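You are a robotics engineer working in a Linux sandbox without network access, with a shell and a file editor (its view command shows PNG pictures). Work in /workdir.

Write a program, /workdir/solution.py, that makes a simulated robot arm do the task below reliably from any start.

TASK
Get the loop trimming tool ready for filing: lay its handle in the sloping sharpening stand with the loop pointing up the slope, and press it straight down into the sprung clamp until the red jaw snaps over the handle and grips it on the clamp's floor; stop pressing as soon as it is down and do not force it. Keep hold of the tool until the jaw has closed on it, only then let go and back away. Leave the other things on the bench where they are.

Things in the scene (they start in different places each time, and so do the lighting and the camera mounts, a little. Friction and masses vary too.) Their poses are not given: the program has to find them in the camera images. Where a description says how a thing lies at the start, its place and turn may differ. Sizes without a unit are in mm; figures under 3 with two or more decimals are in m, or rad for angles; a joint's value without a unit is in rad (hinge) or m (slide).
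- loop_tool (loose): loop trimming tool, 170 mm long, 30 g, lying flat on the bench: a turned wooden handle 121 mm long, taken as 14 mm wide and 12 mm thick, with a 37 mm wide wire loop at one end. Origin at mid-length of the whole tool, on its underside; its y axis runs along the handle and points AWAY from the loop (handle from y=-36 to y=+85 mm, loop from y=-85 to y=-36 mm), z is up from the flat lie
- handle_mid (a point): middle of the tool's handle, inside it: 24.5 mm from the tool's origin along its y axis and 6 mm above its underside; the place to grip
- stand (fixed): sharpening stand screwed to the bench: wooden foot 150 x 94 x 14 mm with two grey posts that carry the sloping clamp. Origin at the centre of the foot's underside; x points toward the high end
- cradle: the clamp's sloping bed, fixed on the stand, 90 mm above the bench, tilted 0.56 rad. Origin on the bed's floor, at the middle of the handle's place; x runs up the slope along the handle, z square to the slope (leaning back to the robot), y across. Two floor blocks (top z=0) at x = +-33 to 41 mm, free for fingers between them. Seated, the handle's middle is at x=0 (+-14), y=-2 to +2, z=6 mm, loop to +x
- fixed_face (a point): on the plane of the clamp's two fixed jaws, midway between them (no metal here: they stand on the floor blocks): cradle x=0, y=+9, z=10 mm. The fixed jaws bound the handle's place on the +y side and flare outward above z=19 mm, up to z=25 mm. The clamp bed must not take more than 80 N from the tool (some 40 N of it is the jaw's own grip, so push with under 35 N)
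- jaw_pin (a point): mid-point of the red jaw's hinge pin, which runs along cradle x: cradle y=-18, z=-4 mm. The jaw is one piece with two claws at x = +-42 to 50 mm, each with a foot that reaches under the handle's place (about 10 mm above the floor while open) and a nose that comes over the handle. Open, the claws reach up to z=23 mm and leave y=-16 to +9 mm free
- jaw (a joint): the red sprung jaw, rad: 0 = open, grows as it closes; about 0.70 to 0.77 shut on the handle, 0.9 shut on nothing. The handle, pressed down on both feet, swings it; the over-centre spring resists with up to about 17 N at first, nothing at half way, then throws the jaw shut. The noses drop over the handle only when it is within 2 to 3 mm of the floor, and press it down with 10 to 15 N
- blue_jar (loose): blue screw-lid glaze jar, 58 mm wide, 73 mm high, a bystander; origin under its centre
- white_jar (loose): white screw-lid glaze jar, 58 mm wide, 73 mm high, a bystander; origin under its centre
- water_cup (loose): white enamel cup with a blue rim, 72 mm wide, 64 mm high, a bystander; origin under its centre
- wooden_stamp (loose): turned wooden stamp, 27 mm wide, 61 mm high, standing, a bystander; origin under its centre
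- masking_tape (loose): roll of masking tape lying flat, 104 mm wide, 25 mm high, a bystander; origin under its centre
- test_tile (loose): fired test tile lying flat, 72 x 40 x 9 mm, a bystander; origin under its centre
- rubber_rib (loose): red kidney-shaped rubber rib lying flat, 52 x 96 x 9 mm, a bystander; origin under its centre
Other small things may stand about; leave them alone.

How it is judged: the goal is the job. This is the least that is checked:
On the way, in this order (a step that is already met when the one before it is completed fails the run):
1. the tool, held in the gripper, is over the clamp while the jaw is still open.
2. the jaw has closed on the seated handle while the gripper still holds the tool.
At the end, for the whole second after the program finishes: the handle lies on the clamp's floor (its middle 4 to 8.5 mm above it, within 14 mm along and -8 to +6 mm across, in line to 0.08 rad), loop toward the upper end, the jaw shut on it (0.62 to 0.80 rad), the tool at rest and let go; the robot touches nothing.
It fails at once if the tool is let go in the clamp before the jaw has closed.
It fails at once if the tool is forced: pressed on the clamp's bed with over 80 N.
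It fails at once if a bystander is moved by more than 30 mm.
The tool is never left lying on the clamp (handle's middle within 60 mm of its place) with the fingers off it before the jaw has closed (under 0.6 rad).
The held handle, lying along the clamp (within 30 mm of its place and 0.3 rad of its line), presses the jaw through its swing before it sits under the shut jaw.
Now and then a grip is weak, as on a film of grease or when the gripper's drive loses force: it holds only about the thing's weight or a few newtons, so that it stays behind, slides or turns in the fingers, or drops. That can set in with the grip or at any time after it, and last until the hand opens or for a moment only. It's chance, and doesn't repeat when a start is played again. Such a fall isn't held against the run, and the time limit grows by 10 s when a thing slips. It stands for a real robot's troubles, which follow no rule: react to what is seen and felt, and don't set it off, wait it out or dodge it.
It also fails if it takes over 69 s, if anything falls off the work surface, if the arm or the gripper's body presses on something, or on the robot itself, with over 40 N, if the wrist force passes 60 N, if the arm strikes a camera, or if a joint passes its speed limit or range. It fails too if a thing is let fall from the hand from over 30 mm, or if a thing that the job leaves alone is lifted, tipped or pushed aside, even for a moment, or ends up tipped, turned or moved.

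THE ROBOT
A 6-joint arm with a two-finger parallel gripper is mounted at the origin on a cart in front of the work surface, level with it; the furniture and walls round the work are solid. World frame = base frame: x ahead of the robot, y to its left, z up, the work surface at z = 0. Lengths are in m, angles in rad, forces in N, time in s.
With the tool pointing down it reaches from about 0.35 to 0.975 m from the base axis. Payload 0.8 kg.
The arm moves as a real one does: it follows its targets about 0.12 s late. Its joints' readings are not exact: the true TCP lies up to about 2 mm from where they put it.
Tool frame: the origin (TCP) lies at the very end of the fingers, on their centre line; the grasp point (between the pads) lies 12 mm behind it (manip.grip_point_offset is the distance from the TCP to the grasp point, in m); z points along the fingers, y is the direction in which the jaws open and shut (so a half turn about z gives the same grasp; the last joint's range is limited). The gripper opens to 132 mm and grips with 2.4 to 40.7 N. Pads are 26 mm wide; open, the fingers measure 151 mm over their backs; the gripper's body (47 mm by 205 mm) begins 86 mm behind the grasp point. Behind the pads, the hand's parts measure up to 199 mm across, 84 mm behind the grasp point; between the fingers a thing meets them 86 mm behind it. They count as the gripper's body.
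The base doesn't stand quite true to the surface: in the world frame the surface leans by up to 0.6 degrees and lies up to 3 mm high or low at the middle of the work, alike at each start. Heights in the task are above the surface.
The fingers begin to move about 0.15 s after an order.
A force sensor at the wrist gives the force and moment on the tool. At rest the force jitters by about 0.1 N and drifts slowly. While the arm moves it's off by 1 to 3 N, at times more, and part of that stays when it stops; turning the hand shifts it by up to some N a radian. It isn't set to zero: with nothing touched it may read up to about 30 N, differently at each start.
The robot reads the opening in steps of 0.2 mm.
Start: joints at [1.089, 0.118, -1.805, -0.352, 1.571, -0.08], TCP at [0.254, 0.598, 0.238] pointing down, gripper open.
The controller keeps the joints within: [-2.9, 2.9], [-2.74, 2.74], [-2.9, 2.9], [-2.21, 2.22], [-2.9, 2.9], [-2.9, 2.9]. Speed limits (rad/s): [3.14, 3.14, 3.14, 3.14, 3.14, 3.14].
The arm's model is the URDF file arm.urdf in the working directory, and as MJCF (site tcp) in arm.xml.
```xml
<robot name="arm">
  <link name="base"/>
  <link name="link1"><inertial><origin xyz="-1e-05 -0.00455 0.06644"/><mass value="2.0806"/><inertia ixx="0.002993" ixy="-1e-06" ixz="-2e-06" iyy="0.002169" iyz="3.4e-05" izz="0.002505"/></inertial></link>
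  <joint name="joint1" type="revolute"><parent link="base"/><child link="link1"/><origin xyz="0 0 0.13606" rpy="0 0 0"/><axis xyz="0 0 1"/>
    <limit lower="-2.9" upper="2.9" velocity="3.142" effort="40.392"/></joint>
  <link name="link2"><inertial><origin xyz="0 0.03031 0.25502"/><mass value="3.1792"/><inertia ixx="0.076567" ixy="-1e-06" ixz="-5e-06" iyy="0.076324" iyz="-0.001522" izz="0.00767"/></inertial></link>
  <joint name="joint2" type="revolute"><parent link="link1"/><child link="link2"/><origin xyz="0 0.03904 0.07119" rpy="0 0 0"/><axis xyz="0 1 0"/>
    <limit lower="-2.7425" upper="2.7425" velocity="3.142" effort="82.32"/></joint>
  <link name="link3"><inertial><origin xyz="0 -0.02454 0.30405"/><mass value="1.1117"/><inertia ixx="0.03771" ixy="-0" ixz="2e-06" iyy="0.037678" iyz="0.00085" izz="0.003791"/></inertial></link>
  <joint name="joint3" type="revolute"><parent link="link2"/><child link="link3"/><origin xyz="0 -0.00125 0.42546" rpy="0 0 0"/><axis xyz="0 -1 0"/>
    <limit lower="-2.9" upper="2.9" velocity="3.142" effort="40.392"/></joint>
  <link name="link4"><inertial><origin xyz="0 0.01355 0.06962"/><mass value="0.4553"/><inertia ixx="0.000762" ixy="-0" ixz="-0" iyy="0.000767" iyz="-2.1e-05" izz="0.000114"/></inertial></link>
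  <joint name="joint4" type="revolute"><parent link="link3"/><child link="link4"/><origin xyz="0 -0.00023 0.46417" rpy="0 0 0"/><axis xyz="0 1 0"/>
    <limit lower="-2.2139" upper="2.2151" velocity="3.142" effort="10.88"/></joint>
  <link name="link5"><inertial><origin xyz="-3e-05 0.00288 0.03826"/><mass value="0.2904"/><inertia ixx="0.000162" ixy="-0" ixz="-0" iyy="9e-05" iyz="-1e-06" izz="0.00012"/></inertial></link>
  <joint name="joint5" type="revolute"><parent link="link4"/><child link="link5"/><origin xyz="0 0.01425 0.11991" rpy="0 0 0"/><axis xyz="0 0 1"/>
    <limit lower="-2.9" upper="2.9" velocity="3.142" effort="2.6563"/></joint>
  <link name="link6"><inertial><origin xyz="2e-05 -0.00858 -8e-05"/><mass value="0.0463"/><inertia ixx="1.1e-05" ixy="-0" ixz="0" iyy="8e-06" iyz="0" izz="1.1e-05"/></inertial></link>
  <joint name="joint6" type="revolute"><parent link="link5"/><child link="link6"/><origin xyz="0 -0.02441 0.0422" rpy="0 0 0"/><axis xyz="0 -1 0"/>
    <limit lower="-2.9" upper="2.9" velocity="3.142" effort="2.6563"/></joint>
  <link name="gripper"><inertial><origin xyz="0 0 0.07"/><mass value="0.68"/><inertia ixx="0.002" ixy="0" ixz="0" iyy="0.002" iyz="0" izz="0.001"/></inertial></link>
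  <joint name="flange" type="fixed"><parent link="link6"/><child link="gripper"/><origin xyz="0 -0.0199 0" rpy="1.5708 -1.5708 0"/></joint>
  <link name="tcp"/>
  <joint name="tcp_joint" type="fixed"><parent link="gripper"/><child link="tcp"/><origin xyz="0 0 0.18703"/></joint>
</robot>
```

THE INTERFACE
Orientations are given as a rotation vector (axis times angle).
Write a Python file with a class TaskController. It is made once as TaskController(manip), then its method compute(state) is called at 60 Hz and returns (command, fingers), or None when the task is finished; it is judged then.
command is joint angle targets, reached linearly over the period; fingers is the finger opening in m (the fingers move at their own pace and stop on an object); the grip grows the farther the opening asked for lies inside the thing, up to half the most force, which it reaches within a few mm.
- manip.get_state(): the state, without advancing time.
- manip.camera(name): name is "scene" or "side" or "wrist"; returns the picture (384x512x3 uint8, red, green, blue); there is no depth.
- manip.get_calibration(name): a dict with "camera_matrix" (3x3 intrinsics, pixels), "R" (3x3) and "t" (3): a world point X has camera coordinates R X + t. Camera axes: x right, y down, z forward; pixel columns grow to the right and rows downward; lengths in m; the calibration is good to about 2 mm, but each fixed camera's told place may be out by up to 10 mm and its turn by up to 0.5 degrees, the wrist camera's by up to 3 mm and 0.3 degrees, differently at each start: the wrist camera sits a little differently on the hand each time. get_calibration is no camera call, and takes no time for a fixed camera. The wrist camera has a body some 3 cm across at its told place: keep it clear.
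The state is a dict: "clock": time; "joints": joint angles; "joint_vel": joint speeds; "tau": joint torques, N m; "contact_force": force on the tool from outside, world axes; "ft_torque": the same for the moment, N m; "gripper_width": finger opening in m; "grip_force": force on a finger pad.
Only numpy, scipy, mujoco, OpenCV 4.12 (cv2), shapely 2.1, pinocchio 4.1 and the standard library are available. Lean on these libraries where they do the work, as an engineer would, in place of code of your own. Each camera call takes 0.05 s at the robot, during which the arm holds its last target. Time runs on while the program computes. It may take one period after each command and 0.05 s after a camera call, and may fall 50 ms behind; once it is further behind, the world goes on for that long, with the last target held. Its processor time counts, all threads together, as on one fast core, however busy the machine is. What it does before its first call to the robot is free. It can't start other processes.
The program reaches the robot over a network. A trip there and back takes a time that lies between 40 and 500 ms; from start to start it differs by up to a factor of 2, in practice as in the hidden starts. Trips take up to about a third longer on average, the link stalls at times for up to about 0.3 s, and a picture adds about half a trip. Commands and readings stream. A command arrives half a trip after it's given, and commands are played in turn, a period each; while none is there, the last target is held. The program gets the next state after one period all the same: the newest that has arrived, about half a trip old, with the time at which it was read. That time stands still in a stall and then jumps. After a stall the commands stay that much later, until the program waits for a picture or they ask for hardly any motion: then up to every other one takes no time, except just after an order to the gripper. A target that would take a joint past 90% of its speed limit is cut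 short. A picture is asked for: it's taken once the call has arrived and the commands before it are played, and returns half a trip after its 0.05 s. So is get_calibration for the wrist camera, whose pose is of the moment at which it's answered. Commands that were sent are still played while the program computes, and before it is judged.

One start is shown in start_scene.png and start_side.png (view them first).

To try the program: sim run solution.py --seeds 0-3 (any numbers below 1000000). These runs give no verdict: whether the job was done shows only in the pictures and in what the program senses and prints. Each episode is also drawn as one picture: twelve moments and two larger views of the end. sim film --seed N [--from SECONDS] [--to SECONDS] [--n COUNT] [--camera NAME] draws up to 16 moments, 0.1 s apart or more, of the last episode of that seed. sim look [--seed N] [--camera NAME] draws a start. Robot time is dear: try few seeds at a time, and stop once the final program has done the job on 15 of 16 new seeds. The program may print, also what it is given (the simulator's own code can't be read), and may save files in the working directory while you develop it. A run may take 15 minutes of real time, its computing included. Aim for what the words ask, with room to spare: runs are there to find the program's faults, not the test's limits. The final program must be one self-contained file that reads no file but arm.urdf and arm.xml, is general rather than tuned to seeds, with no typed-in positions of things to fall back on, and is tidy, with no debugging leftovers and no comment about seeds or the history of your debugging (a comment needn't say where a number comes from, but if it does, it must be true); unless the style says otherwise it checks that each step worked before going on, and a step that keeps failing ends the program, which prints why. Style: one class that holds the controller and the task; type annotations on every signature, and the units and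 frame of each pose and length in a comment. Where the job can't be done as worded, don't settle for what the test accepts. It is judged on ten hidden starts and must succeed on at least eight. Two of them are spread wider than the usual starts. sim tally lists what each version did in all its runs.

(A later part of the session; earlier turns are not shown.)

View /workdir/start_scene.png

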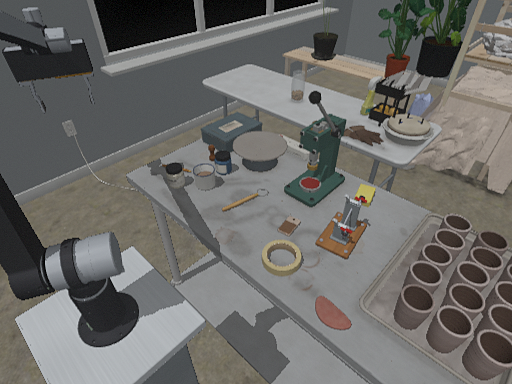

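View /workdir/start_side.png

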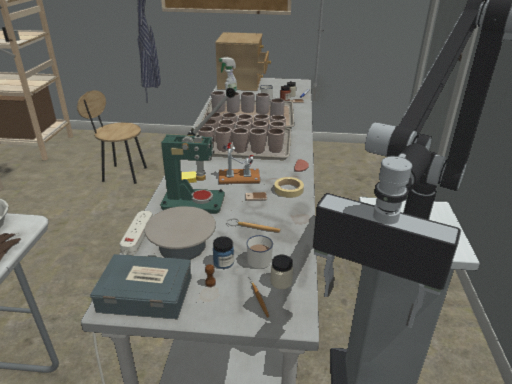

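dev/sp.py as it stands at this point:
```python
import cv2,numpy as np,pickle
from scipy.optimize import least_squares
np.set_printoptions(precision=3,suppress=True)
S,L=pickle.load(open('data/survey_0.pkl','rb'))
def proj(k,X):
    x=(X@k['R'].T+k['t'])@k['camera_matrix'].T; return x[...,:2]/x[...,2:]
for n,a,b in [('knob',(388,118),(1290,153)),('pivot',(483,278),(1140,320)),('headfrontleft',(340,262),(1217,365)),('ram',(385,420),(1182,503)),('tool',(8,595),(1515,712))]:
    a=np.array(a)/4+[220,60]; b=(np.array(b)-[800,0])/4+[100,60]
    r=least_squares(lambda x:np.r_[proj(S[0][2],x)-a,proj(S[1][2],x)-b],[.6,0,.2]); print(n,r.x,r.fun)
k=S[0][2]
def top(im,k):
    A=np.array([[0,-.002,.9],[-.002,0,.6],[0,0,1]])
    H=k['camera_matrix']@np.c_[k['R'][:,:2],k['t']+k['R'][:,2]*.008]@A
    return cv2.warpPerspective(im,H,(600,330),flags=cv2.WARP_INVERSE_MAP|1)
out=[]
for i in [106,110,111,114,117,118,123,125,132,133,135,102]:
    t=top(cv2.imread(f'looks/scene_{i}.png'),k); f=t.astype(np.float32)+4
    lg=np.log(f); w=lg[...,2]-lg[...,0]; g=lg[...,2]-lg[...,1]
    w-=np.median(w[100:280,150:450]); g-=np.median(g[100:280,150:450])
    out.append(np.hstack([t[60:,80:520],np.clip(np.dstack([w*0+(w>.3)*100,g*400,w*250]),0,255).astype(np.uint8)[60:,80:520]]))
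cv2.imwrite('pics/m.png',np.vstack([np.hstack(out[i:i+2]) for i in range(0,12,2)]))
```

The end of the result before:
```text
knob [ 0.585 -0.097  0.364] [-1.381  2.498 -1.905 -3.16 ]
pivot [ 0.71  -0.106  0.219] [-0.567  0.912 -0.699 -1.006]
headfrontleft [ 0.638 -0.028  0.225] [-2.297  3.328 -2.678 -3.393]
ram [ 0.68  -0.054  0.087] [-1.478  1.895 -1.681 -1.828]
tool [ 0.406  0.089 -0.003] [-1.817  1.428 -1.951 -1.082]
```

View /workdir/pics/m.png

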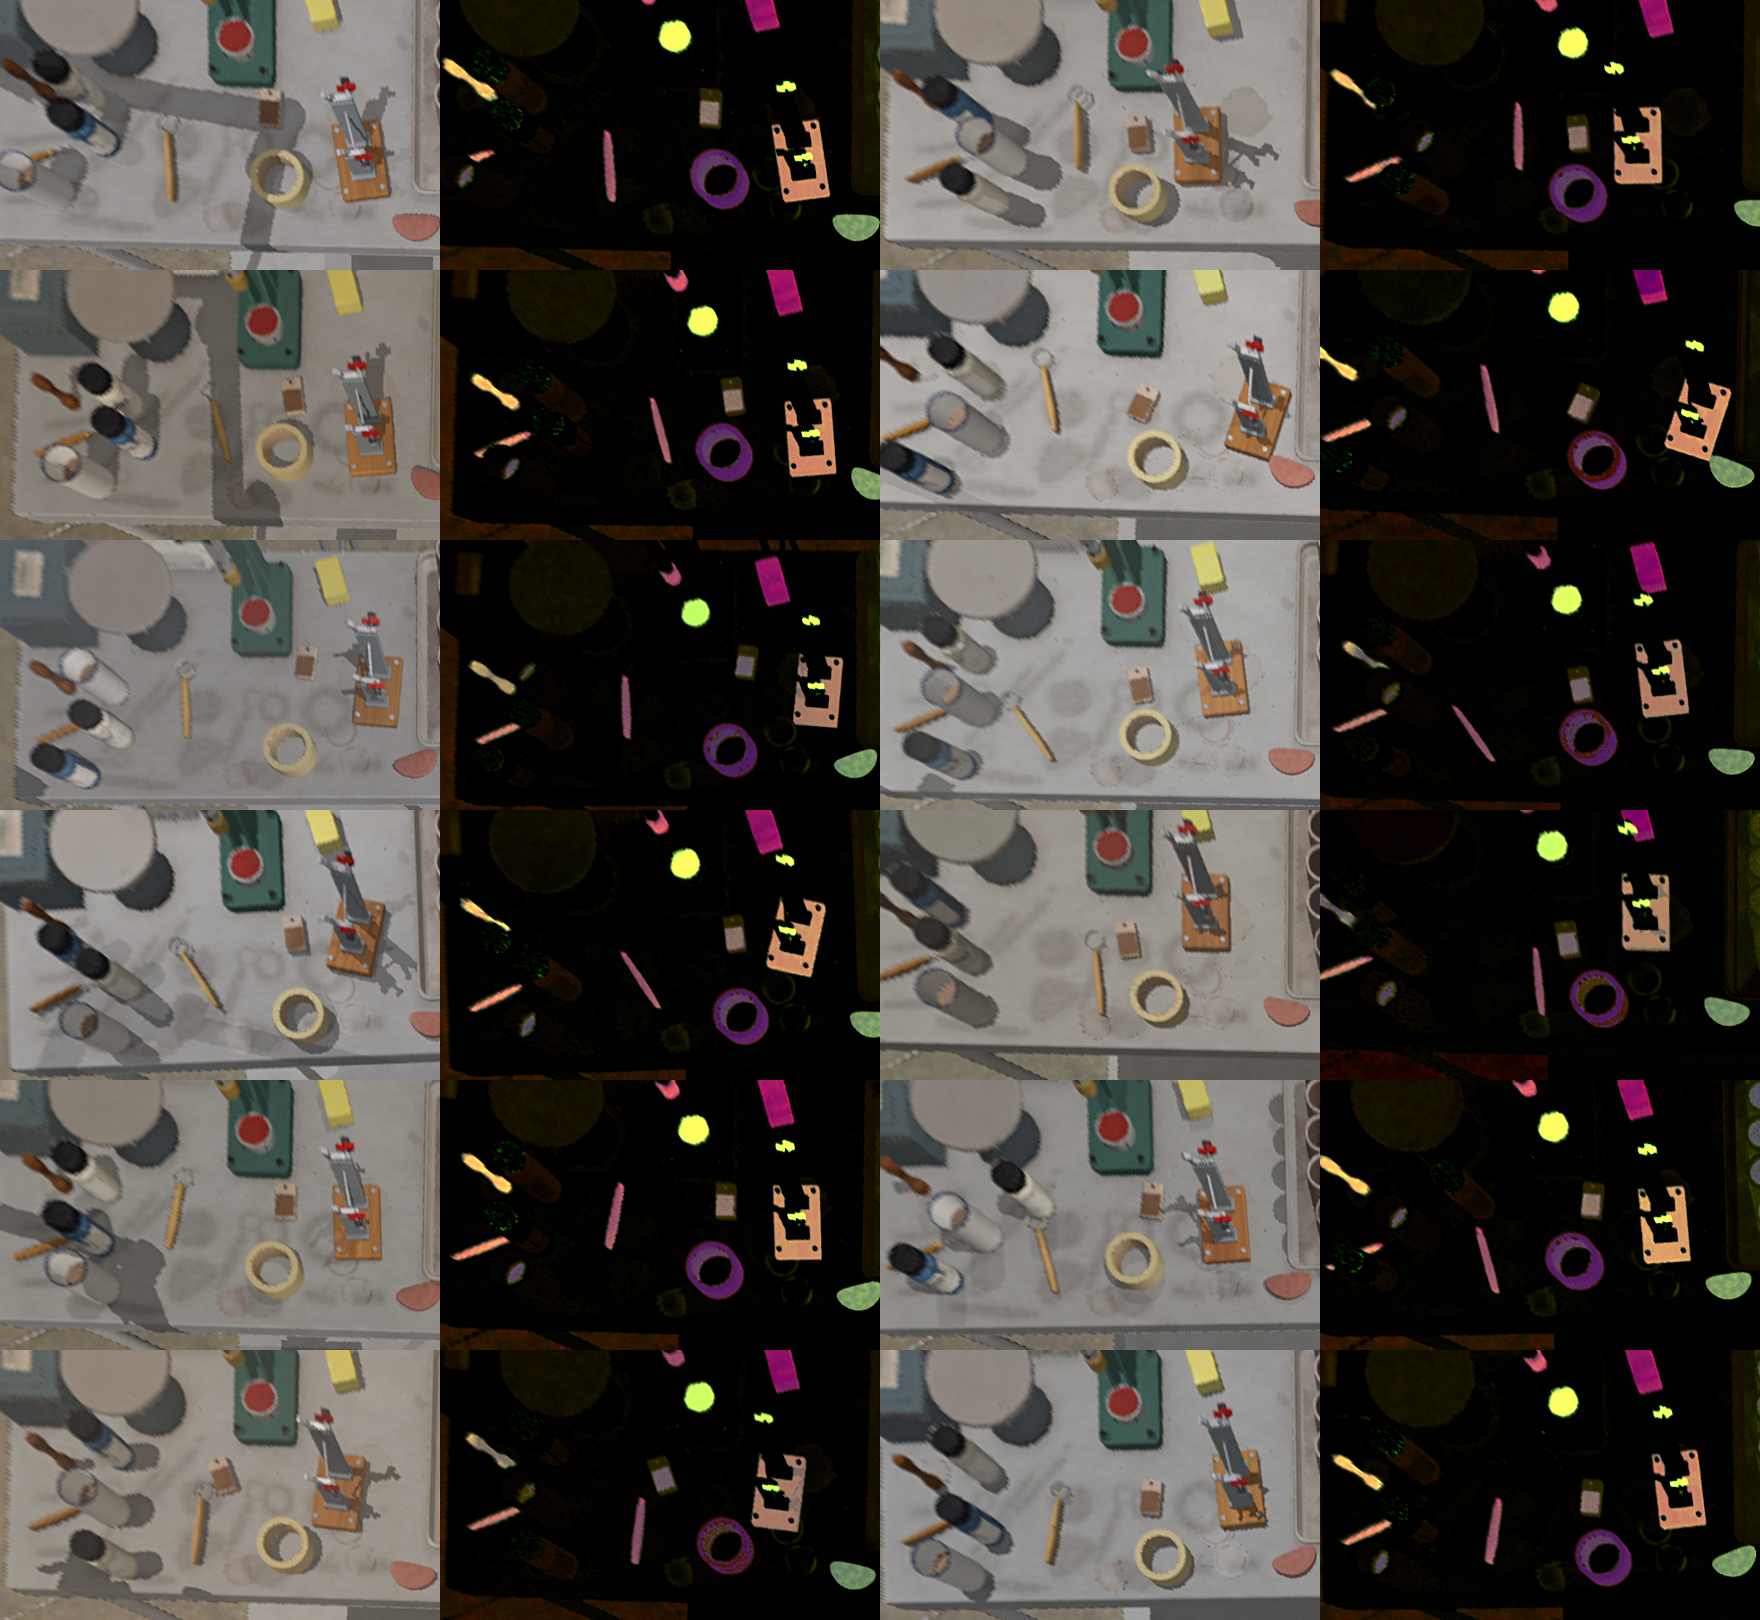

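```bash
cd /workdir; cat > solution.py <<'E'
"""Pick up the loop trimming tool and press its handle into the sharpening stand's sprung clamp.

Lengths are in m, angles in rad, forces in N and times in s. Frames:
  world   the robot's base frame, z up, the bench top near z = 0
  hand    origin at the TCP, x toward the wrist camera, z from the fingertips toward the wrist
  handle  origin in the middle of the tool's handle, x toward the loop, z up from its flat lie
  stand   origin under the middle of the foot, x toward the high end, z up
  cradle  origin on the clamp's floor, x up the slope, z square to it
The hand frame is kept parallel to the handle frame, and at the clamp to the cradle frame.
"""
from collections.abc import Generator, Iterator
from typing import Any

import cv2
import mujoco
import numpy as np
from scipy.interpolate import PchipInterpolator
from scipy.optimize import least_squares
from scipy.spatial.transform import Rotation

Array = np.ndarray
Pose = np.ndarray  # x, y, z (m, world), yaw about world z, tilt that raises the x axis (rad)
View = dict[str, Any]  # one picture: colour masks, camera calibration and the hand's frame
Steps = Generator[None, None, Any]  # a piece of the task that yields once per control period

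PERIOD = 1 / 60  # s
TIME_LIMIT = 69.0  # s
SLIP_ALLOWANCE = 10.0  # s, added to the limit once the tool has slipped
MAX_ATTEMPTS = 5

# The tool (m, handle frame).
HANDLE_SIZE = (0.127, 0.012)  # length and mean width of what is seen, brass ferrule included
HANDLE_RADIUS = 0.006  # axis above the underside
HANDLE_TAIL = -0.0605  # x of the end without the loop
LOOP_CENTRE = 0.088  # x
LOOP_RADII = (0.021, 0.018)  # along x and y

# The stand (m, stand frame).
FOOT_SIZE = (0.150, 0.094)
FOOT_TOP = 0.014
SCREWS = np.array([[x, y, 0.015] for x in (-0.060, 0.060) for y in (-0.036, 0.036)])
SCREW_RADIUS = 0.004
CRADLE_HEIGHT = 0.090
CRADLE_TILT = 0.56  # rad

# The clamp (m, cradle frame).
CLAW_X = 0.046
FEET_Z = 0.010  # top of the open jaw's feet
ENTRY_Y = 0.0  # where the handle's axis goes down
APPROACH_Z = 0.085  # TCP height from which the clamp is approached along its z axis
PRESS_START_Z = 0.030  # TCP height with the handle still above the claws
PRESS_END_Z = -0.008  # lowest TCP height, well above the jaw's tie rod

# Hand and motion.
LANE_X = 0.44  # m, world: the hand crosses the bench near its front edge, clear of tall equipment
LANE_Z = 0.15  # m, world: TCP height while crossing
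LOOK_Z = 0.11  # m, world: TCP height for a close look at the bench
OPENING = 0.038  # m, finger opening round the handle
HELD_WIDTH = (0.008, 0.019)  # m, finger opening with the handle held
TIP_GAP = 0.001  # m, fingertips above the handle's underside
WRIST_TURN = 2.75  # rad, largest hand yaw away from the arm's plane


class TaskController:
    """Finds the stand and the tool, seats the tool by feel, and checks each step."""

    def __init__(self, manip: Any) -> None:
        self.manip = manip
        self.model = mujoco.MjModel.from_xml_path("arm.xml")
        self.data = mujoco.MjData(self.model)
        self.state: dict[str, Any] = manip.get_state()
        self.joints = np.array(self.state["joints"], float)  # rad, commanded
        hand = self._hand_frame(self.joints)
        self.pose: Pose = np.r_[hand[:3, 3], np.arctan2(hand[1, 0], hand[0, 0]), 0.0]  # commanded
        self.opening = float(self.state["gripper_width"])  # m, commanded
        self.stale = 0  # periods for which no new reading has come
        self.deadline = TIME_LIMIT  # s
        self.camera_shift = 0.0  # m, hand y: true minus told place of the wrist camera
        self.stand_views: list[View] = []
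        self.stand: Pose = np.zeros(5)  # stand frame, once found
        self.steps = self._task()

    def compute(self, state: dict[str, Any]) -> tuple[Array, float] | None:
        """Advance the task by one period; returns joint targets (rad) and finger opening (m)."""
        self.stale = self.stale + 1 if state["clock"] <= self.state["clock"] else 0
        self.state = state
        try:
            next(self.steps)
        except StopIteration:
            return None
        except RuntimeError as reason:
            self._report(f"giving up: {reason}")
            return None
        return self.joints.copy(), self.opening

    def _report(self, text: str) -> None:
        print(f"[{self.state['clock']:5.1f} s] {text}")

    # ---------------------------------------------------------------- the task

    def _task(self) -> Steps:
        self.opening = OPENING
        views = [self._look(name) for name in ("scene", "side")]
        yield from self._survey_stand(views)
        tool = yield from self._search_bench(views)
        yield from self._pick(tool)
        self._look("wrist")
        yield from self._move(self._offset(self.pose, z=0.05))
        view = self._look("wrist")
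        print(self.state["gripper_width"], self.state["grip_force"], self._measure_handle(view, view["hand"] @ self._shift(z=HANDLE_RADIUS - TIP_GAP)))
        held = self._measure_handle(view, view["hand"] @ self._shift(z=HANDLE_RADIUS - TIP_GAP))
        self.camera_shift -= held[1]
        self._fit_stand()
        yield from self._cross(self._over_clamp(APPROACH_Z))
        self._look("wrist")
        yield from self._move(self._over_clamp(PRESS_START_Z))
        self._look("wrist")
        yield from self._press()
        self._look("wrist")
        self.opening = OPENING
        yield from self._wait(0.8)
        self._look("wrist")
        yield from self._move(self._over_clamp(APPROACH_Z))
        self._look("wrist")

    def _survey_stand(self, views: list[View]) -> Steps:
        """Find the stand in the fixed cameras' views, then measure it with the wrist camera."""
        found = [self._find_stand(view, self._bench_frame(FOOT_TOP), (0.33, 0.6)) for view in views]
        score, self.stand = max(found, key=lambda item: item[0])
        if score < 0.3:
            raise RuntimeError("the stand is not to be seen")
        yield from self._cross(self._offset(self.stand, x=-0.12, z=0.18) + [0, 0, 0, 0, 0.25])
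        view = self._look("wrist")
        plane = self._frame(self._offset(self.stand, z=FOOT_TOP))
        score, self.stand = self._find_stand(view, plane, (0.14, 0.14))
        if score < 0.3:
            raise RuntimeError("the wrist camera does not see the stand")
        self.stand_views = [view]
        self._fit_stand()
        yield from self._move(self._over_clamp(APPROACH_Z))
        self.stand_views.append(self._look("wrist"))
        self._fit_stand()
        self._report(f"stand at {np.round(self.stand[:4], 4)}")

    def _search_bench(self, views: list[View]) -> Steps:
        """Visit the handle-like things in the views; returns the handle frame's pose."""
        bench = self._bench_frame(HANDLE_RADIUS)
        places = [place for view in views for place in self._handle_candidates(view, bench, (0.33, 0.6))]
        visited: list[Pose] = []
        for _, place in sorted(places, key=lambda item: -item[0]):
            if any(np.linalg.norm(place[:2] - other[:2]) < 0.06 for other in visited):
                continue
            visited.append(place)
            yield from self._cross(np.array([min(place[0] - 0.02, LANE_X), place[1], LOOK_Z, 0, 0]))
            tool = self._find_tool(self._look("wrist"), np.r_[place[:3], 0, 0])
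            if tool is not None:
                self._report(f"tool at {np.round(tool[:4], 4)}")
                return tool
        raise RuntimeError("the tool is not to be seen")

    def _pick(self, tool: Pose) -> Steps:
        """Straddle the handle, feel for the bench with the fingertips, and grip."""
        yield from self._move(self._offset(tool, z=0.05), self._offset(tool, z=0.004))
        yield from self._touch_down(0.022)
        self.opening = 0.0
        yield from self._wait(1.0)

    def _touch_down(self, reach: float) -> Steps:
        """Lower the hand by up to reach (m) until it meets something; stays TIP_GAP above that."""
        rest = yield from self._mean_force()
        start = self.pose
        while self._force()[2] - rest[2] < 3.0:
            if start[2] - self.pose[2] > reach:
                return False
            yield from self._creep(z=-0.008)
        height = self._hand_frame(self.state["joints"])[2, 3]
        print("touch", height, self.pose[2])
        yield from self._move(self._offset(self.pose, z=height + TIP_GAP - self.pose[2]))
        return True

    def _press(self) -> Steps:
        rest = yield from self._mean_force()
        peak, over = 0.0, False
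        while self._in_cradle(self.pose[:3])[2] > PRESS_END_Z:
            force = self._force() - rest
            peak = max(peak, force[2])
            over = over or (peak > 6 and force[2] < 0.3 * peak)
            if force[2] > (8 if over else 28):
                break
            sideways = np.sign(force[1]) * np.clip(abs(force[1]) - 3, 0, 10) * 0.0004
            yield from self._creep(y=sideways, z=-0.010 if self._in_cradle(self.pose[:3])[2] > 0.017 else -0.004)
        yield from self._wait(0.4)

    # ---------------------------------------------------------------- frames

    @staticmethod
    def _frame(pose: Pose) -> Array:
        """The pose as a 4x4 transform into the world."""
        frame = np.eye(4)
        frame[:3, :3] = Rotation.from_euler("ZY", [pose[3], -pose[4]]).as_matrix()
        frame[:3, 3] = pose[:3]
        return frame

    @staticmethod
    def _shift(x: float = 0.0, y: float = 0.0, z: float = 0.0) -> Array:
        frame = np.eye(4)
        frame[:3, 3] = x, y, z
        return frame

    def _offset(self, pose: Pose, x: float = 0.0, y: float = 0.0, z: float = 0.0) -> Pose:
        """The pose moved along its own axes (m)."""
        return np.r_[(self._frame(pose) @ [x, y, z, 1.0])[:3], pose[3:]]

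    def _bench_frame(self, height: float) -> Array:
        return self._shift(x=0.6, z=height)

    def _cradle(self) -> Pose:
        return self.stand + [0, 0, CRADLE_HEIGHT, 0, CRADLE_TILT]

    def _over_clamp(self, height: float) -> Pose:
        """The hand's pose with the TCP at the given cradle z (m) over the handle's place."""
        return self._offset(self._cradle(), y=ENTRY_Y, z=height)

    def _in_cradle(self, point: Array) -> Array:
        """A world point in the cradle frame (m)."""
        return np.linalg.solve(self._frame(self._cradle()), np.r_[point, 1.0])[:3]

    # ---------------------------------------------------------------- motion and feel

    def _hand_frame(self, joints: Array) -> Array:
        """The hand frame (4x4, into the world) at the given joint angles (rad)."""
        self.data.qpos[:] = joints
        mujoco.mj_kinematics(self.model, self.data)
        frame = self._shift(*self.data.site("tcp").xpos)
        frame[:3, :3] = self.data.site("tcp").xmat.reshape(3, 3) * [1, -1, -1]
        return frame

    def _command(self, pose: Pose) -> None:
        """Set the joint targets for a hand pose near the last one."""
        goal, joints, jacobian = self._frame(pose), self.joints.copy(), np.zeros((6, 6))
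        for _ in range(20):
            hand = self._hand_frame(joints)
            turn = Rotation.from_matrix(goal[:3, :3] @ hand[:3, :3].T).as_rotvec()
            error = np.r_[goal[:3, 3] - hand[:3, 3], turn]
            if np.abs(error).max() < 1e-5:
                break
            mujoco.mj_comPos(self.model, self.data)
            mujoco.mj_jacSite(self.model, self.data, jacobian[:3], jacobian[3:], 0)
            joints += jacobian.T @ np.linalg.solve(jacobian @ jacobian.T + 1e-6 * np.eye(6), error)
        if np.abs(error).max() > 1e-3 or np.any(np.abs(joints) > self.model.jnt_range[:, 1] - 0.02):
            raise RuntimeError(f"the pose {np.round(pose, 3)} is out of reach")
        self.pose, self.joints = pose, joints

    def _move(self, *poses: Pose, speed: float = 0.25) -> Steps:
        """Move the hand smoothly through the poses at a mean speed (m/s) and let it settle."""
        path = np.array([self.pose, *poses])
        legs = np.linalg.norm(np.diff(path, axis=0) * [1, 1, 1, 0.25, 0.25], axis=1) + 1e-6  # m
        curve = PchipInterpolator(np.r_[0, np.cumsum(legs)] / legs.sum(), path)
        duration = max(legs.sum() / speed, 2.6 * np.sqrt(legs.sum()), 0.15)
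        for u in np.linspace(0, 1, int(duration / PERIOD) + 1)[1:]:
            self._command(curve(u**3 * (10 - 15 * u + 6 * u**2)))
            yield
        yield from self._settle()

    def _cross(self, goal: Pose) -> Steps:
        """Go to a pose elsewhere on the bench by way of the lane along its front edge."""
        start = self.pose
        if np.linalg.norm(goal[:2] - start[:2]) < 0.08:
            return (yield from self._move(goal))
        path = [start + share * (goal - start) for share in (0.2, 0.8)]
        for point, end in zip(path, (start, goal)):
            point[0] = min(point[0], LANE_X)
            point[2] = max(point[2], LANE_Z)
        yield from self._move(*path, goal)

    def _creep(self, y: float = 0.0, z: float = 0.0) -> Steps:
        """One period at a small hand-frame velocity (m/s); holds still while readings are late."""
        if self.stale < 3:
            self._command(self._offset(self.pose, y=y * PERIOD, z=z * PERIOD))
        yield

    def _wait(self, seconds: float) -> Steps:
        until = self.state["clock"] + seconds
        while self.state["clock"] < until:
            yield

    def _settle(self) -> Steps:
        """Wait until the readings show the arm at rest at its target, for 1.2 s at most."""
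        until, calm = self.state["clock"] + 1.2, 0
        while calm < 4 and self.state["clock"] < until:
            yield
            near = np.abs(self.state["joints"] - self.joints).max() < 0.003
            calm = calm + 1 if near and np.abs(self.state["joint_vel"]).max() < 0.015 else 0

    def _force(self) -> Array:
        """The wrist force reading (N, hand frame), with the sensor's offset still in it."""
        return self._frame(self.pose)[:3, :3].T @ self.state["contact_force"]

    def _mean_force(self) -> Steps:
        """The wrist force (N, hand frame) averaged over a few periods."""
        readings = []
        for _ in range(8):
            yield
            readings.append(self._force())
        return np.mean(readings, axis=0)

    # ---------------------------------------------------------------- vision

    def _look(self, camera: str) -> View:
        """Take a picture with the arm at rest."""
        picture = self.manip.camera(camera)
        calibration = self.manip.get_calibration(camera)
        hand = self._hand_frame(self.manip.get_state()["joints"])
        return {**self._segment(picture), **calibration, "hand": hand, "wrist": camera == "wrist"}

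    @staticmethod
    def _segment(picture: Array) -> dict[str, Array]:
        """Masks from colour ratios, which shadows leave alone, balanced on the grey surfaces."""
        rgb = cv2.GaussianBlur(picture.astype(np.float32), (3, 3), 0.6) + 2
        sample = rgb[::4, ::4].reshape(-1, 3)
        grey = sample[(sample.min(1) > 0.8 * sample.max(1)) & (sample.min(1) > 50)]
        red, green, blue = cv2.split(rgb / np.median(grey / grey[:, 1:2], axis=0))
        warmth = 1 - blue / red
        redness = (red - green) / np.maximum(red - blue, 1)  # 0 yellow ... 1 red
        warm = (warmth > 0.24) & (red - blue > 12)
        masks = {
            "handle": warm & (redness > 0.28) & (redness < 0.53),
            "foot": warm & (redness > 0.50) & (redness < 0.75),
            "warm": warm,
            "red": warm & (warmth > 0.4) & (redness > 0.82),
        }
        return {"brightness": np.log(green), **{k: m.astype(np.float32) for k, m in masks.items()}}

    def _projection(self, view: View) -> Array:
        """The 3x4 matrix from world points (m) to the view's pixels."""
        origin = view["t"]
        if view["wrist"]:
            origin = origin - view["R"] @ view["hand"][:3, 1] * self.camera_shift
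        return view["camera_matrix"] @ np.c_[view["R"], origin]

    def _project(self, view: View, frame: Array, points: Array) -> Array:
        """Pixels of points (m) given in a frame."""
        pixels = np.c_[points, np.ones(len(points))] @ (self._projection(view) @ frame).T
        return pixels[:, :2] / pixels[:, 2:]

    def _rectify(self, view: View, layer: str, plane: Array, half: tuple[float, float],
                 step: float) -> tuple[Array, Array, Array]:
        """A layer laid onto a frame's xy plane: the map, its columns' x and its rows' y (m)."""
        xs, ys = (np.arange(-round(h / step), round(h / step) + 1) * step for h in half)
        grid = np.array([[step, 0, xs[0]], [0, step, ys[0]], [0, 0, 0], [0, 0, 1]])
        flat = cv2.warpPerspective(view[layer], self._projection(view) @ plane @ grid,
                                   (len(xs), len(ys)), flags=cv2.WARP_INVERSE_MAP | cv2.INTER_LINEAR)
        return flat, xs, ys

    def _match_box(self, view: View, layer: str, plane: Array, half: tuple[float, float],
                   size: tuple[float, float]) -> Iterator[tuple[float, float, float, float]]:
        """Best places of a box-shaped patch in a plane: score (1 = perfect), x, y (m), yaw."""
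        step, rim = 0.003, 0.009  # m
        flat, xs, ys = self._rectify(view, layer, plane, half, step)
        count = int(np.hypot(*size) / 2 / step) + 4
        y, x = np.mgrid[-count:count + 1, -count:count + 1] * step
        yaws = np.linspace(-np.pi / 2, np.pi / 2, 30, endpoint=False)
        scores = []
        for yaw in yaws:
            along, across = x * np.cos(yaw) + y * np.sin(yaw), y * np.cos(yaw) - x * np.sin(yaw)
            beyond = np.maximum(np.abs(along) - size[0] / 2, np.abs(across) - size[1] / 2)
            inside, outside = (beyond <= 0) & (beyond > -0.022), (beyond > 0) & (beyond < rim)
            kernel = inside / inside.sum() - outside / outside.sum()
            scores.append(cv2.filter2D(flat, -1, kernel, borderType=cv2.BORDER_CONSTANT))
        best, turn = np.max(scores, axis=0), np.argmax(scores, axis=0)
        for _ in range(3):
            _, score, _, (column, row) = cv2.minMaxLoc(best)
            yield score, xs[column], ys[row], yaws[turn[row, column]]
            cv2.circle(best, (column, row), int(0.06 / step), -1.0, cv2.FILLED)

    def _find_stand(self, view: View, plane: Array, half: tuple[float, float]) -> tuple[float, Pose]:
        """The foot's match score and the stand frame's pose, searched in a level plane."""
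        score, x, y, yaw = next(self._match_box(view, "foot", plane, half, FOOT_SIZE))
        centre = plane @ [x, y, 0, 1]
        yaw += np.arctan2(plane[1, 0], plane[0, 0])
        options = [np.array([*centre[:2], 0, yaw + turn, 0]) for turn in (0, -np.copysign(np.pi, yaw))]

        def red_at_claws(stand: Pose) -> float:
            cradle = stand + [0, 0, CRADLE_HEIGHT, 0, CRADLE_TILT]
            claws = [self._frame(self._offset(cradle, x, -0.02, 0.008)) for x in (-CLAW_X, CLAW_X)]
            return sum(self._rectify(view, "red", c, (0.025, 0.025), 0.002)[0].mean() for c in claws)

        return score, max(options, key=red_at_claws)

    def _fit_stand(self) -> None:
        """Refine the stand's pose from the foot's screw heads in the wrist views."""
        matches = []
        for view in self.stand_views:
            _, _, stats, centres = cv2.connectedComponentsWithStats(
                (view["warm"] == 0).astype(np.uint8), connectivity=4)
            frame = self._frame(self.stand)
            for screw in SCREWS:
                pixel, beside = self._project(view, frame, np.array([screw, screw + [0, SCREW_RADIUS, 0]]))
                radius = np.linalg.norm(beside - pixel)  # pixels
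                fill = stats[:, cv2.CC_STAT_AREA] / (np.pi * radius**2)
                distance = np.where((fill > 0.45) & (fill < 1.5), np.linalg.norm(centres - pixel, axis=1), np.inf)
                if distance.min() < 3 * radius:
                    matches.append((view, screw, centres[distance.argmin()]))
        if len({tuple(screw) for _, screw, _ in matches}) < 3:
            raise RuntimeError("too few of the stand's screws are seen")

        def misfit(pose: Array) -> Array:
            frame = self._frame(np.r_[pose, 0])
            return np.concatenate([self._project(v, frame, s[None])[0] - p for v, s, p in matches])

        fit = least_squares(misfit, self.stand[:4], loss="soft_l1", x_scale=[1, 1, 1, 10])
        print("screws", len(matches), np.round(fit.fun, 1), fit.x)
        self.stand = np.r_[fit.x, 0]

    def _handle_candidates(self, view: View, plane: Array, half: tuple[float, float]) -> list[tuple[float, Pose]]:
        """Scores and poses of things in a plane that look like the handle."""
        return [(score, np.r_[(plane @ [x, y, 0, 1])[:3], yaw, 0])
                for score, x, y, yaw in self._match_box(view, "handle", plane, half, HANDLE_SIZE)
                if score > 0.3]

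    def _measure_handle(self, view: View, guess: Array) -> tuple[float, float, float, float] | None:
        """Centre x, y (m), yaw and length (m) of the handle near the x axis of a frame."""
        step = 0.0005  # m
        flat, xs, ys = self._rectify(view, "handle", guess, (0.09, 0.016), step)
        width = flat.sum(axis=0) * step
        solid = ((width > 0.004) & (width < 0.02)).astype(np.uint8)[None]
        solid = cv2.morphologyEx(solid, cv2.MORPH_OPEN, np.ones((1, 7), np.uint8))[0] > 0
        if solid.sum() * step < 0.05:
            return None
        slope, side = np.polyfit(xs[solid], (ys @ flat[:, solid]) * step / width[solid], 1)
        tail, head = xs[solid][[0, -1]]
        middle = (tail + head) / 2
        return middle, side + slope * middle, np.arctan(slope), head - tail

    def _loop_evidence(self, view: View, handle: Pose) -> float:
        """The share of the loop's outline along which a thin line is seen."""
        step = 0.0005  # m
        plane = self._frame(self._offset(handle, x=LOOP_CENTRE))
        flat, xs, ys = self._rectify(view, "brightness", plane, (0.03, 0.03), step)
        disc = cv2.getStructuringElement(cv2.MORPH_ELLIPSE, (9, 9))
        line = cv2.morphologyEx(flat, cv2.MORPH_CLOSE, disc) - cv2.morphologyEx(flat, cv2.MORPH_OPEN, disc)
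        angles = np.linspace(-2.5, 2.5, 40)[:, None]
        scales = np.linspace(0.82, 1.18, 13)
        columns = ((LOOP_RADII[0] * np.cos(angles) * scales - xs[0]) / step).round().astype(int)
        rows = ((LOOP_RADII[1] * np.sin(angles) * scales - ys[0]) / step).round().astype(int)
        return float(np.mean(line[rows, columns].max(axis=1) > 0.1))

    def _find_tool(self, view: View, near: Pose) -> Pose | None:
        """The handle frame's pose, if a handle with a loop lies about a pose, in its xy plane."""
        best, best_evidence = None, 0.5
        for score, x, y, yaw in self._match_box(view, "handle", self._frame(near), (0.16, 0.16), HANDLE_SIZE):
            guess = self._offset(near, x, y) + [0, 0, 0, yaw, 0]
            seen = self._measure_handle(view, self._frame(guess)) if score > 0.3 else None
            if seen is None:
                continue
            centre = self._offset(guess, seen[0], seen[1]) + [0, 0, 0, seen[2], 0]
            for turn in (0, np.pi):
                handle = self._offset(centre + [0, 0, 0, turn, 0], x=-HANDLE_TAIL - HANDLE_SIZE[0] / 2)
                evidence = self._loop_evidence(view, handle)
                print("cand", round(score, 2), np.round(seen, 4), turn, evidence)
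                if evidence > best_evidence:
                    best, best_evidence = handle, evidence
        if best is not None:
            bearing = np.arctan2(best[1], best[0])
            away = (best[3] - bearing + np.pi) % (2 * np.pi) - np.pi
            best[3] = bearing + np.clip(away, -WRIST_TURN, WRIST_TURN)
        return best
E
cat > dev/off.py <<'E'
import sys; sys.path.insert(0,'.')
import pickle,cv2,numpy as np,time
from solution import *
np.set_printoptions(precision=4,suppress=True,linewidth=160)
S,L=pickle.load(open('data/survey_0.pkl','rb'))
class M:
    def get_state(s): return S[0][3]
c=TaskController(M())
def V(s,im=None): return {**c._segment(s[1] if im is None else im),**s[2],'hand':c._hand_frame(s[3]['joints']),'wrist':s[0]=='wrist'}
if __name__=='__main__':
    for i in (0,1):
        t=time.time(); v=V(S[i]); print(c._find_stand(v,c._bench_frame(FOOT_TOP),(.33,.6)), c._handle_candidates(v,c._bench_frame(.006),(.33,.6)),time.time()-t)
    for i in (2,3,4): print(c._find_tool(V(S[i]),np.array([.47,.2 if i==2 else .1,.006,0,0])))
    for i in range(5,12):
        v=V(S[i]); s,c.stand=c._find_stand(v,c._shift(.6,-.3,.014),(.14,.14)); print(s,c.stand); c.stand_views=[v]
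        try: c._fit_stand()
        except RuntimeError as e: print(e)
    for i in range(100,140):
        v=V(S[0],cv2.imread(f'looks/scene_{i}.png')[...,::-1]); s,p=c._find_stand(v,c._bench_frame(FOOT_TOP),(.33,.6))
        print(i,round(s,2),p[[0,1,3]].round(2),[(round(s,2),p[[0,1,3]].round(2).tolist()) for s,p in c._handle_candidates(v,c._bench_frame(.006),(.33,.6))])
E
python dev/off.py
```

```text
(0.6198880672454834, array([ 0.606, -0.306,  0.   ,  0.   ,  0.   ])) [(0.7225172519683838, array([0.471, 0.087, 0.006, 0.   , 0.   ])), (0.3567165434360504, array([ 0.456 ,  0.354 ,  0.006 , -1.2566,  0.    ])), (0.3477730453014374, array([0.531 , 0.09  , 0.006 , 0.1047, 0.    ]))] 0.23241567611694336
(0.558462381362915, array([ 0.603, -0.255,  0.   ,  0.   ,  0.   ])) [(0.5742825269699097, array([0.465, 0.105, 0.006, 0.   , 0.   ])), (0.4678678810596466, array([ 0.447 ,  0.378 ,  0.006 , -1.1519,  0.    ])), (0.35550621151924133, array([ 0.405 , -0.123 ,  0.006 , -1.4661,  0.    ]))] 0.2131342887878418
cand 0.75 [0.     0.0016 0.0149 0.133 ] 0 0.95
cand 0.75 [0.     0.0016 0.0149 0.133 ] 3.141592653589793 0.15
cand 0.39 [-0.042   0.0003 -0.0885  0.096 ] 0 0.175
cand 0.39 [-0.042   0.0003 -0.0885  0.096 ] 3.141592653589793 0.05
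cand 0.38 [ 0.0417 -0.     -0.0895  0.0965] 0 0.175
cand 0.38 [ 0.0417 -0.     -0.0895  0.0965] 3.141592653589793 0.075
[0.464  0.0816 0.006  0.0149 0.    ]
cand 0.76 [-0.0008 -0.0006  0.0146  0.1345] 0 1.0
cand 0.76 [-0.0008 -0.0006  0.0146  0.1345] 3.141592653589793 0.075
cand 0.41 [ 0.0412 -0.0022 -0.0878  0.0975] 0 0.175
cand 0.41 [ 0.0412 -0.0022 -0.0878  0.0975] 3.141592653589793 0.025
cand 0.39 [-0.042   0.0011 -0.0911  0.096 ] 0 0.15
cand 0.39 [-0.042   0.0011 -0.0911  0.096 ] 3.141592653589793 0.1
[0.4633 0.0813 0.006  0.0146 0.    ]
cand 0.75 [ 0.001  -0.0012  0.0157  0.134 ] 0 0.675
cand 0.75 [ 0.001  -0.0012  0.0157  0.134 ] 3.141592653589793 0.0
cand 0.39 [-0.0412  0.0005 -0.0901  0.0975] 0 0.15
cand 0.39 [-0.0412  0.0005 -0.0901  0.0975] 3.141592653589793 0.0
cand 0.38 [ 0.042  -0.0029 -0.0865  0.096 ] 0 0.225
cand 0.38 [ 0.042  -0.0029 -0.0865  0.096 ] 3.141592653589793 0.0
[0.465  0.0808 0.006  0.0157 0.    ]
0.7671144008636475 [ 0.609 -0.303  0.     0.     0.   ]
too few of the stand's screws are seen
0.6494777798652649 [ 0.609 -0.303  0.     0.     0.   ]
too few of the stand's screws are seen
0.6764398813247681 [ 0.609 -0.303  0.     0.     0.   ]
too few of the stand's screws are seen
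0.666364848613739 [ 0.612 -0.303  0.     0.     0.   ]
too few of the stand's screws are seen
0.7473089694976807 [ 0.612 -0.306  0.     0.     0.   ]
too few of the stand's screws are seen
0.7031869292259216 [ 0.609 -0.303  0.     0.     0.   ]
too few of the stand's screws are seen
0.7675355076789856 [ 0.606 -0.303  0.     0.     0.   ]
screws 4 [ 0.1 -0.  -0.1 -0.1  0.1  0.  -0.1  0.1] [ 0.6096 -0.3034  0.0004 -0.0015]
100 0.65 [ 0.56 -0.28  0.21] [(0.72, [0.49, 0.11, 0.21]), (0.66, [0.48, 0.41, -1.26]), (0.52, [0.56, -0.32, 0.21])]
101 0.55 [ 0.5  -0.2  -0.31] [(0.69, [0.43, 0.38, -1.15]), (0.65, [0.48, 0.11, -0.31]), (0.46, [0.49, -0.23, -0.21])]
102 0.48 [ 0.5  -0.28  0.1 ] [(0.61, [0.42, 0.1, -0.21]), (0.59, [0.41, 0.36, -1.15]), (0.43, [0.52, -0.31, 0.21])]
103 0.61 [ 0.57 -0.24 -0.21] [(0.69, [0.44, 0.1, 0.1]), (0.65, [0.43, 0.38, -1.15]), (0.44, [0.54, -0.27, -0.1])]
104 0.67 [ 0.53 -0.27 -0.21] [(0.67, [0.42, 0.07, -0.1]), (0.63, [0.41, 0.32, -1.15]), (0.33, [0.39, 0.38, -1.15])]
105 0.58 [ 0.47 -0.24  0.  ] [(0.68, [0.47, 0.11, 0.0]), (0.46, [0.47, -0.2, 0.0]), (0.44, [0.5, -0.27, 0.0])]
106 0.5 [ 0.45 -0.29  0.1 ] [(0.61, [0.44, 0.1, 0.1]), (0.43, [0.47, -0.24, 0.1]), (0.42, [0.39, -0.3, -1.47])]
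107 0.65 [ 0.5  -0.25  0.21] [(0.58, [0.46, 0.12, -0.21]), (0.43, [0.43, 0.41, -1.26]), (0.4, [0.5, -0.29, 0.31])]
108 0.44 [ 0.48 -0.22  0.21] [(0.65, [0.45, 0.4, -1.26]), (0.64, [0.45, 0.15, 0.21]), (0.5, [0.51, -0.24, 0.42])]
109 0.64 [ 0.53 -0.29 -0.1 ] [(0.74, [0.44, 0.0, -0.1]), (0.35, [0.38, 0.01, -0.1]), (0.34, [0.5, -0.01, -0.1])]
110 0.65 [ 0.49 -0.2   0.  ] [(0.73, [0.51, 0.04, 0.0]), (0.64, [0.44, 0.34, -1.15]), (0.36, [0.49, -0.16, 0.1])]
111 0.62 [ 0.44 -0.3   0.1 ] [(0.72, [0.46, 0.0, 0.21]), (0.48, [0.47, -0.34, 0.0]), (0.45, [0.38, -0.32, -1.57])]
112 0.64 [ 0.46 -0.23 -0.31] [(0.7, [0.44, 0.04, -0.21]), (0.53, [0.41, 0.34, -1.15]), (0.33, [0.5, 0.03, -0.21])]
113 0.44 [ 0.47 -0.32 -0.21] [(0.7, [0.42, 0.1, 0.1]), (0.47, [0.46, -0.35, -0.21]), (0.45, [0.48, -0.28, -0.21])]
114 0.62 [ 0.48 -0.32 -0.31] [(0.7, [0.53, 0.1, 0.21]), (0.58, [0.46, 0.39, -1.26]), (0.44, [0.42, -0.3, 1.26])]
115 0.68 [ 0.56 -0.3   0.21] [(0.8, [0.44, 0.05, 0.31]), (0.52, [0.55, -0.27, 0.42]), (0.42, [0.57, -0.34, 0.21])]
116 0.37 [ 0.49 -0.28  0.  ] [(0.6, [0.45, 0.11, -0.31]), (0.46, [0.49, -0.23, 0.0]), (0.46, [0.49, -0.31, 0.1])]
117 0.63 [ 0.48 -0.32 -0.1 ] [(0.69, [0.45, 0.07, 0.0]), (0.49, [0.4, 0.33, -1.15]), (0.35, [0.47, -0.34, -0.21])]
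118 0.73 [ 0.5  -0.25  0.1 ] [(0.81, [0.39, 0.14, 0.63]), (0.58, [0.42, 0.36, -1.15]), (0.44, [0.5, -0.28, 0.1])]
119 0.65 [ 0.52 -0.31 -0.21] [(0.68, [0.39, 0.04, -0.52]), (0.64, [0.4, 0.32, -1.15]), (0.35, [0.52, -0.27, -0.1])]
120 0.6 [ 0.52 -0.25  0.1 ] [(0.7, [0.39, 0.06, -0.21]), (0.59, [0.41, 0.38, -1.15]), (0.49, [0.52, -0.29, 0.1])]
121 0.73 [ 0.5  -0.3   0.31] [(0.63, [0.45, 0.05, -0.31]), (0.53, [0.42, 0.34, -1.26])]
122 0.65 [ 0.47 -0.27 -0.1 ] [(0.65, [0.43, 0.04, -0.31]), (0.46, [0.39, 0.34, -1.15]), (0.43, [0.48, -0.23, -0.1])]
123 0.66 [ 0.52 -0.27 -0.21] [(0.75, [0.44, 0.04, 0.63]), (0.64, [0.4, 0.34, -1.15]), (0.4, [0.39, 0.01, 0.63])]
124 0.45 [ 0.56 -0.23  0.  ] [(0.69, [0.47, 0.4, -1.26]), (0.68, [0.43, 0.03, -0.1]), (0.48, [0.56, -0.26, 0.0])]
125 0.68 [ 0.57 -0.21  0.  ] [(0.77, [0.44, 0.01, 0.1]), (0.67, [0.46, 0.4, -1.26]), (0.4, [0.38, 0.0, 0.1])]
126 0.67 [ 0.55 -0.27  0.21] [(0.71, [0.37, 0.11, 0.1]), (0.62, [0.39, 0.34, -1.05]), (0.43, [0.58, -0.29, 0.31])]
127 0.7 [ 0.52 -0.32  0.1 ] [(0.74, [0.38, 0.06, 0.21]), (0.62, [0.41, 0.34, -1.15]), (0.38, [0.44, 0.08, 0.21])]
128 0.3 [ 0.49 -0.26 -0.21] [(0.79, [0.39, 0.09, 0.52]), (0.63, [0.41, 0.33, -1.15]), (0.48, [0.48, -0.29, -0.21])]
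129 0.56 [ 0.56 -0.28 -0.31] [(0.74, [0.38, 0.15, 0.31]), (0.47, [0.55, -0.31, -0.21]), (0.41, [0.44, 0.17, 0.31])]
130 0.64 [ 0.43 -0.26 -0.1 ] [(0.75, [0.47, 0.09, 0.21]), (0.4, [0.45, -0.29, 0.0]), (0.37, [0.41, 0.08, 0.21])]
131 0.64 [ 0.46 -0.29 -0.21] [(0.69, [0.4, 0.08, -0.21]), (0.65, [0.44, 0.35, -1.26]), (0.34, [0.46, 0.07, -0.21])]
132 0.71 [ 0.49 -0.28  0.  ] [(0.68, [0.44, 0.37, -1.26]), (0.66, [0.51, 0.09, -0.21]), (0.33, [0.46, 0.31, -1.26])]
133 0.71 [ 0.49 -0.25  0.1 ] [(0.71, [0.42, 0.11, 0.31]), (0.4, [0.48, 0.12, 0.21]), (0.35, [0.36, 0.09, 0.31])]
134 0.65 [ 0.51 -0.22  0.21] [(0.68, [0.4, 0.39, -1.15]), (0.64, [0.41, 0.12, 0.0]), (0.35, [0.47, 0.12, 0.0])]
135 0.66 [ 0.49 -0.24 -0.1 ] [(0.7, [0.42, 0.04, -0.1]), (0.59, [0.45, 0.33, -1.15]), (0.34, [0.48, 0.04, -0.1])]
136 0.67 [ 0.44 -0.24  0.21] [(0.69, [0.43, 0.01, -0.1]), (0.5, [0.45, -0.27, 0.31]), (0.41, [0.4, -0.21, 0.42])]
137 0.7 [ 0.5  -0.26  0.1 ] [(0.66, [0.5, 0.07, -0.21]), (0.44, [0.5, -0.22, 0.1]), (0.4, [0.53, -0.29, 0.31])]
138 0.69 [ 0.43 -0.26  0.21] [(0.7, [0.4, 0.08, 0.1]), (0.46, [0.43, -0.29, 0.21]), (0.41, [0.42, -0.22, 0.31])]
139 0.3 [ 0.47 -0.21 -0.1 ] [(0.72, [0.41, 0.07, 0.1]), (0.65, [0.4, 0.32, -1.15]), (0.5, [0.47, -0.24, -0.1])]
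```

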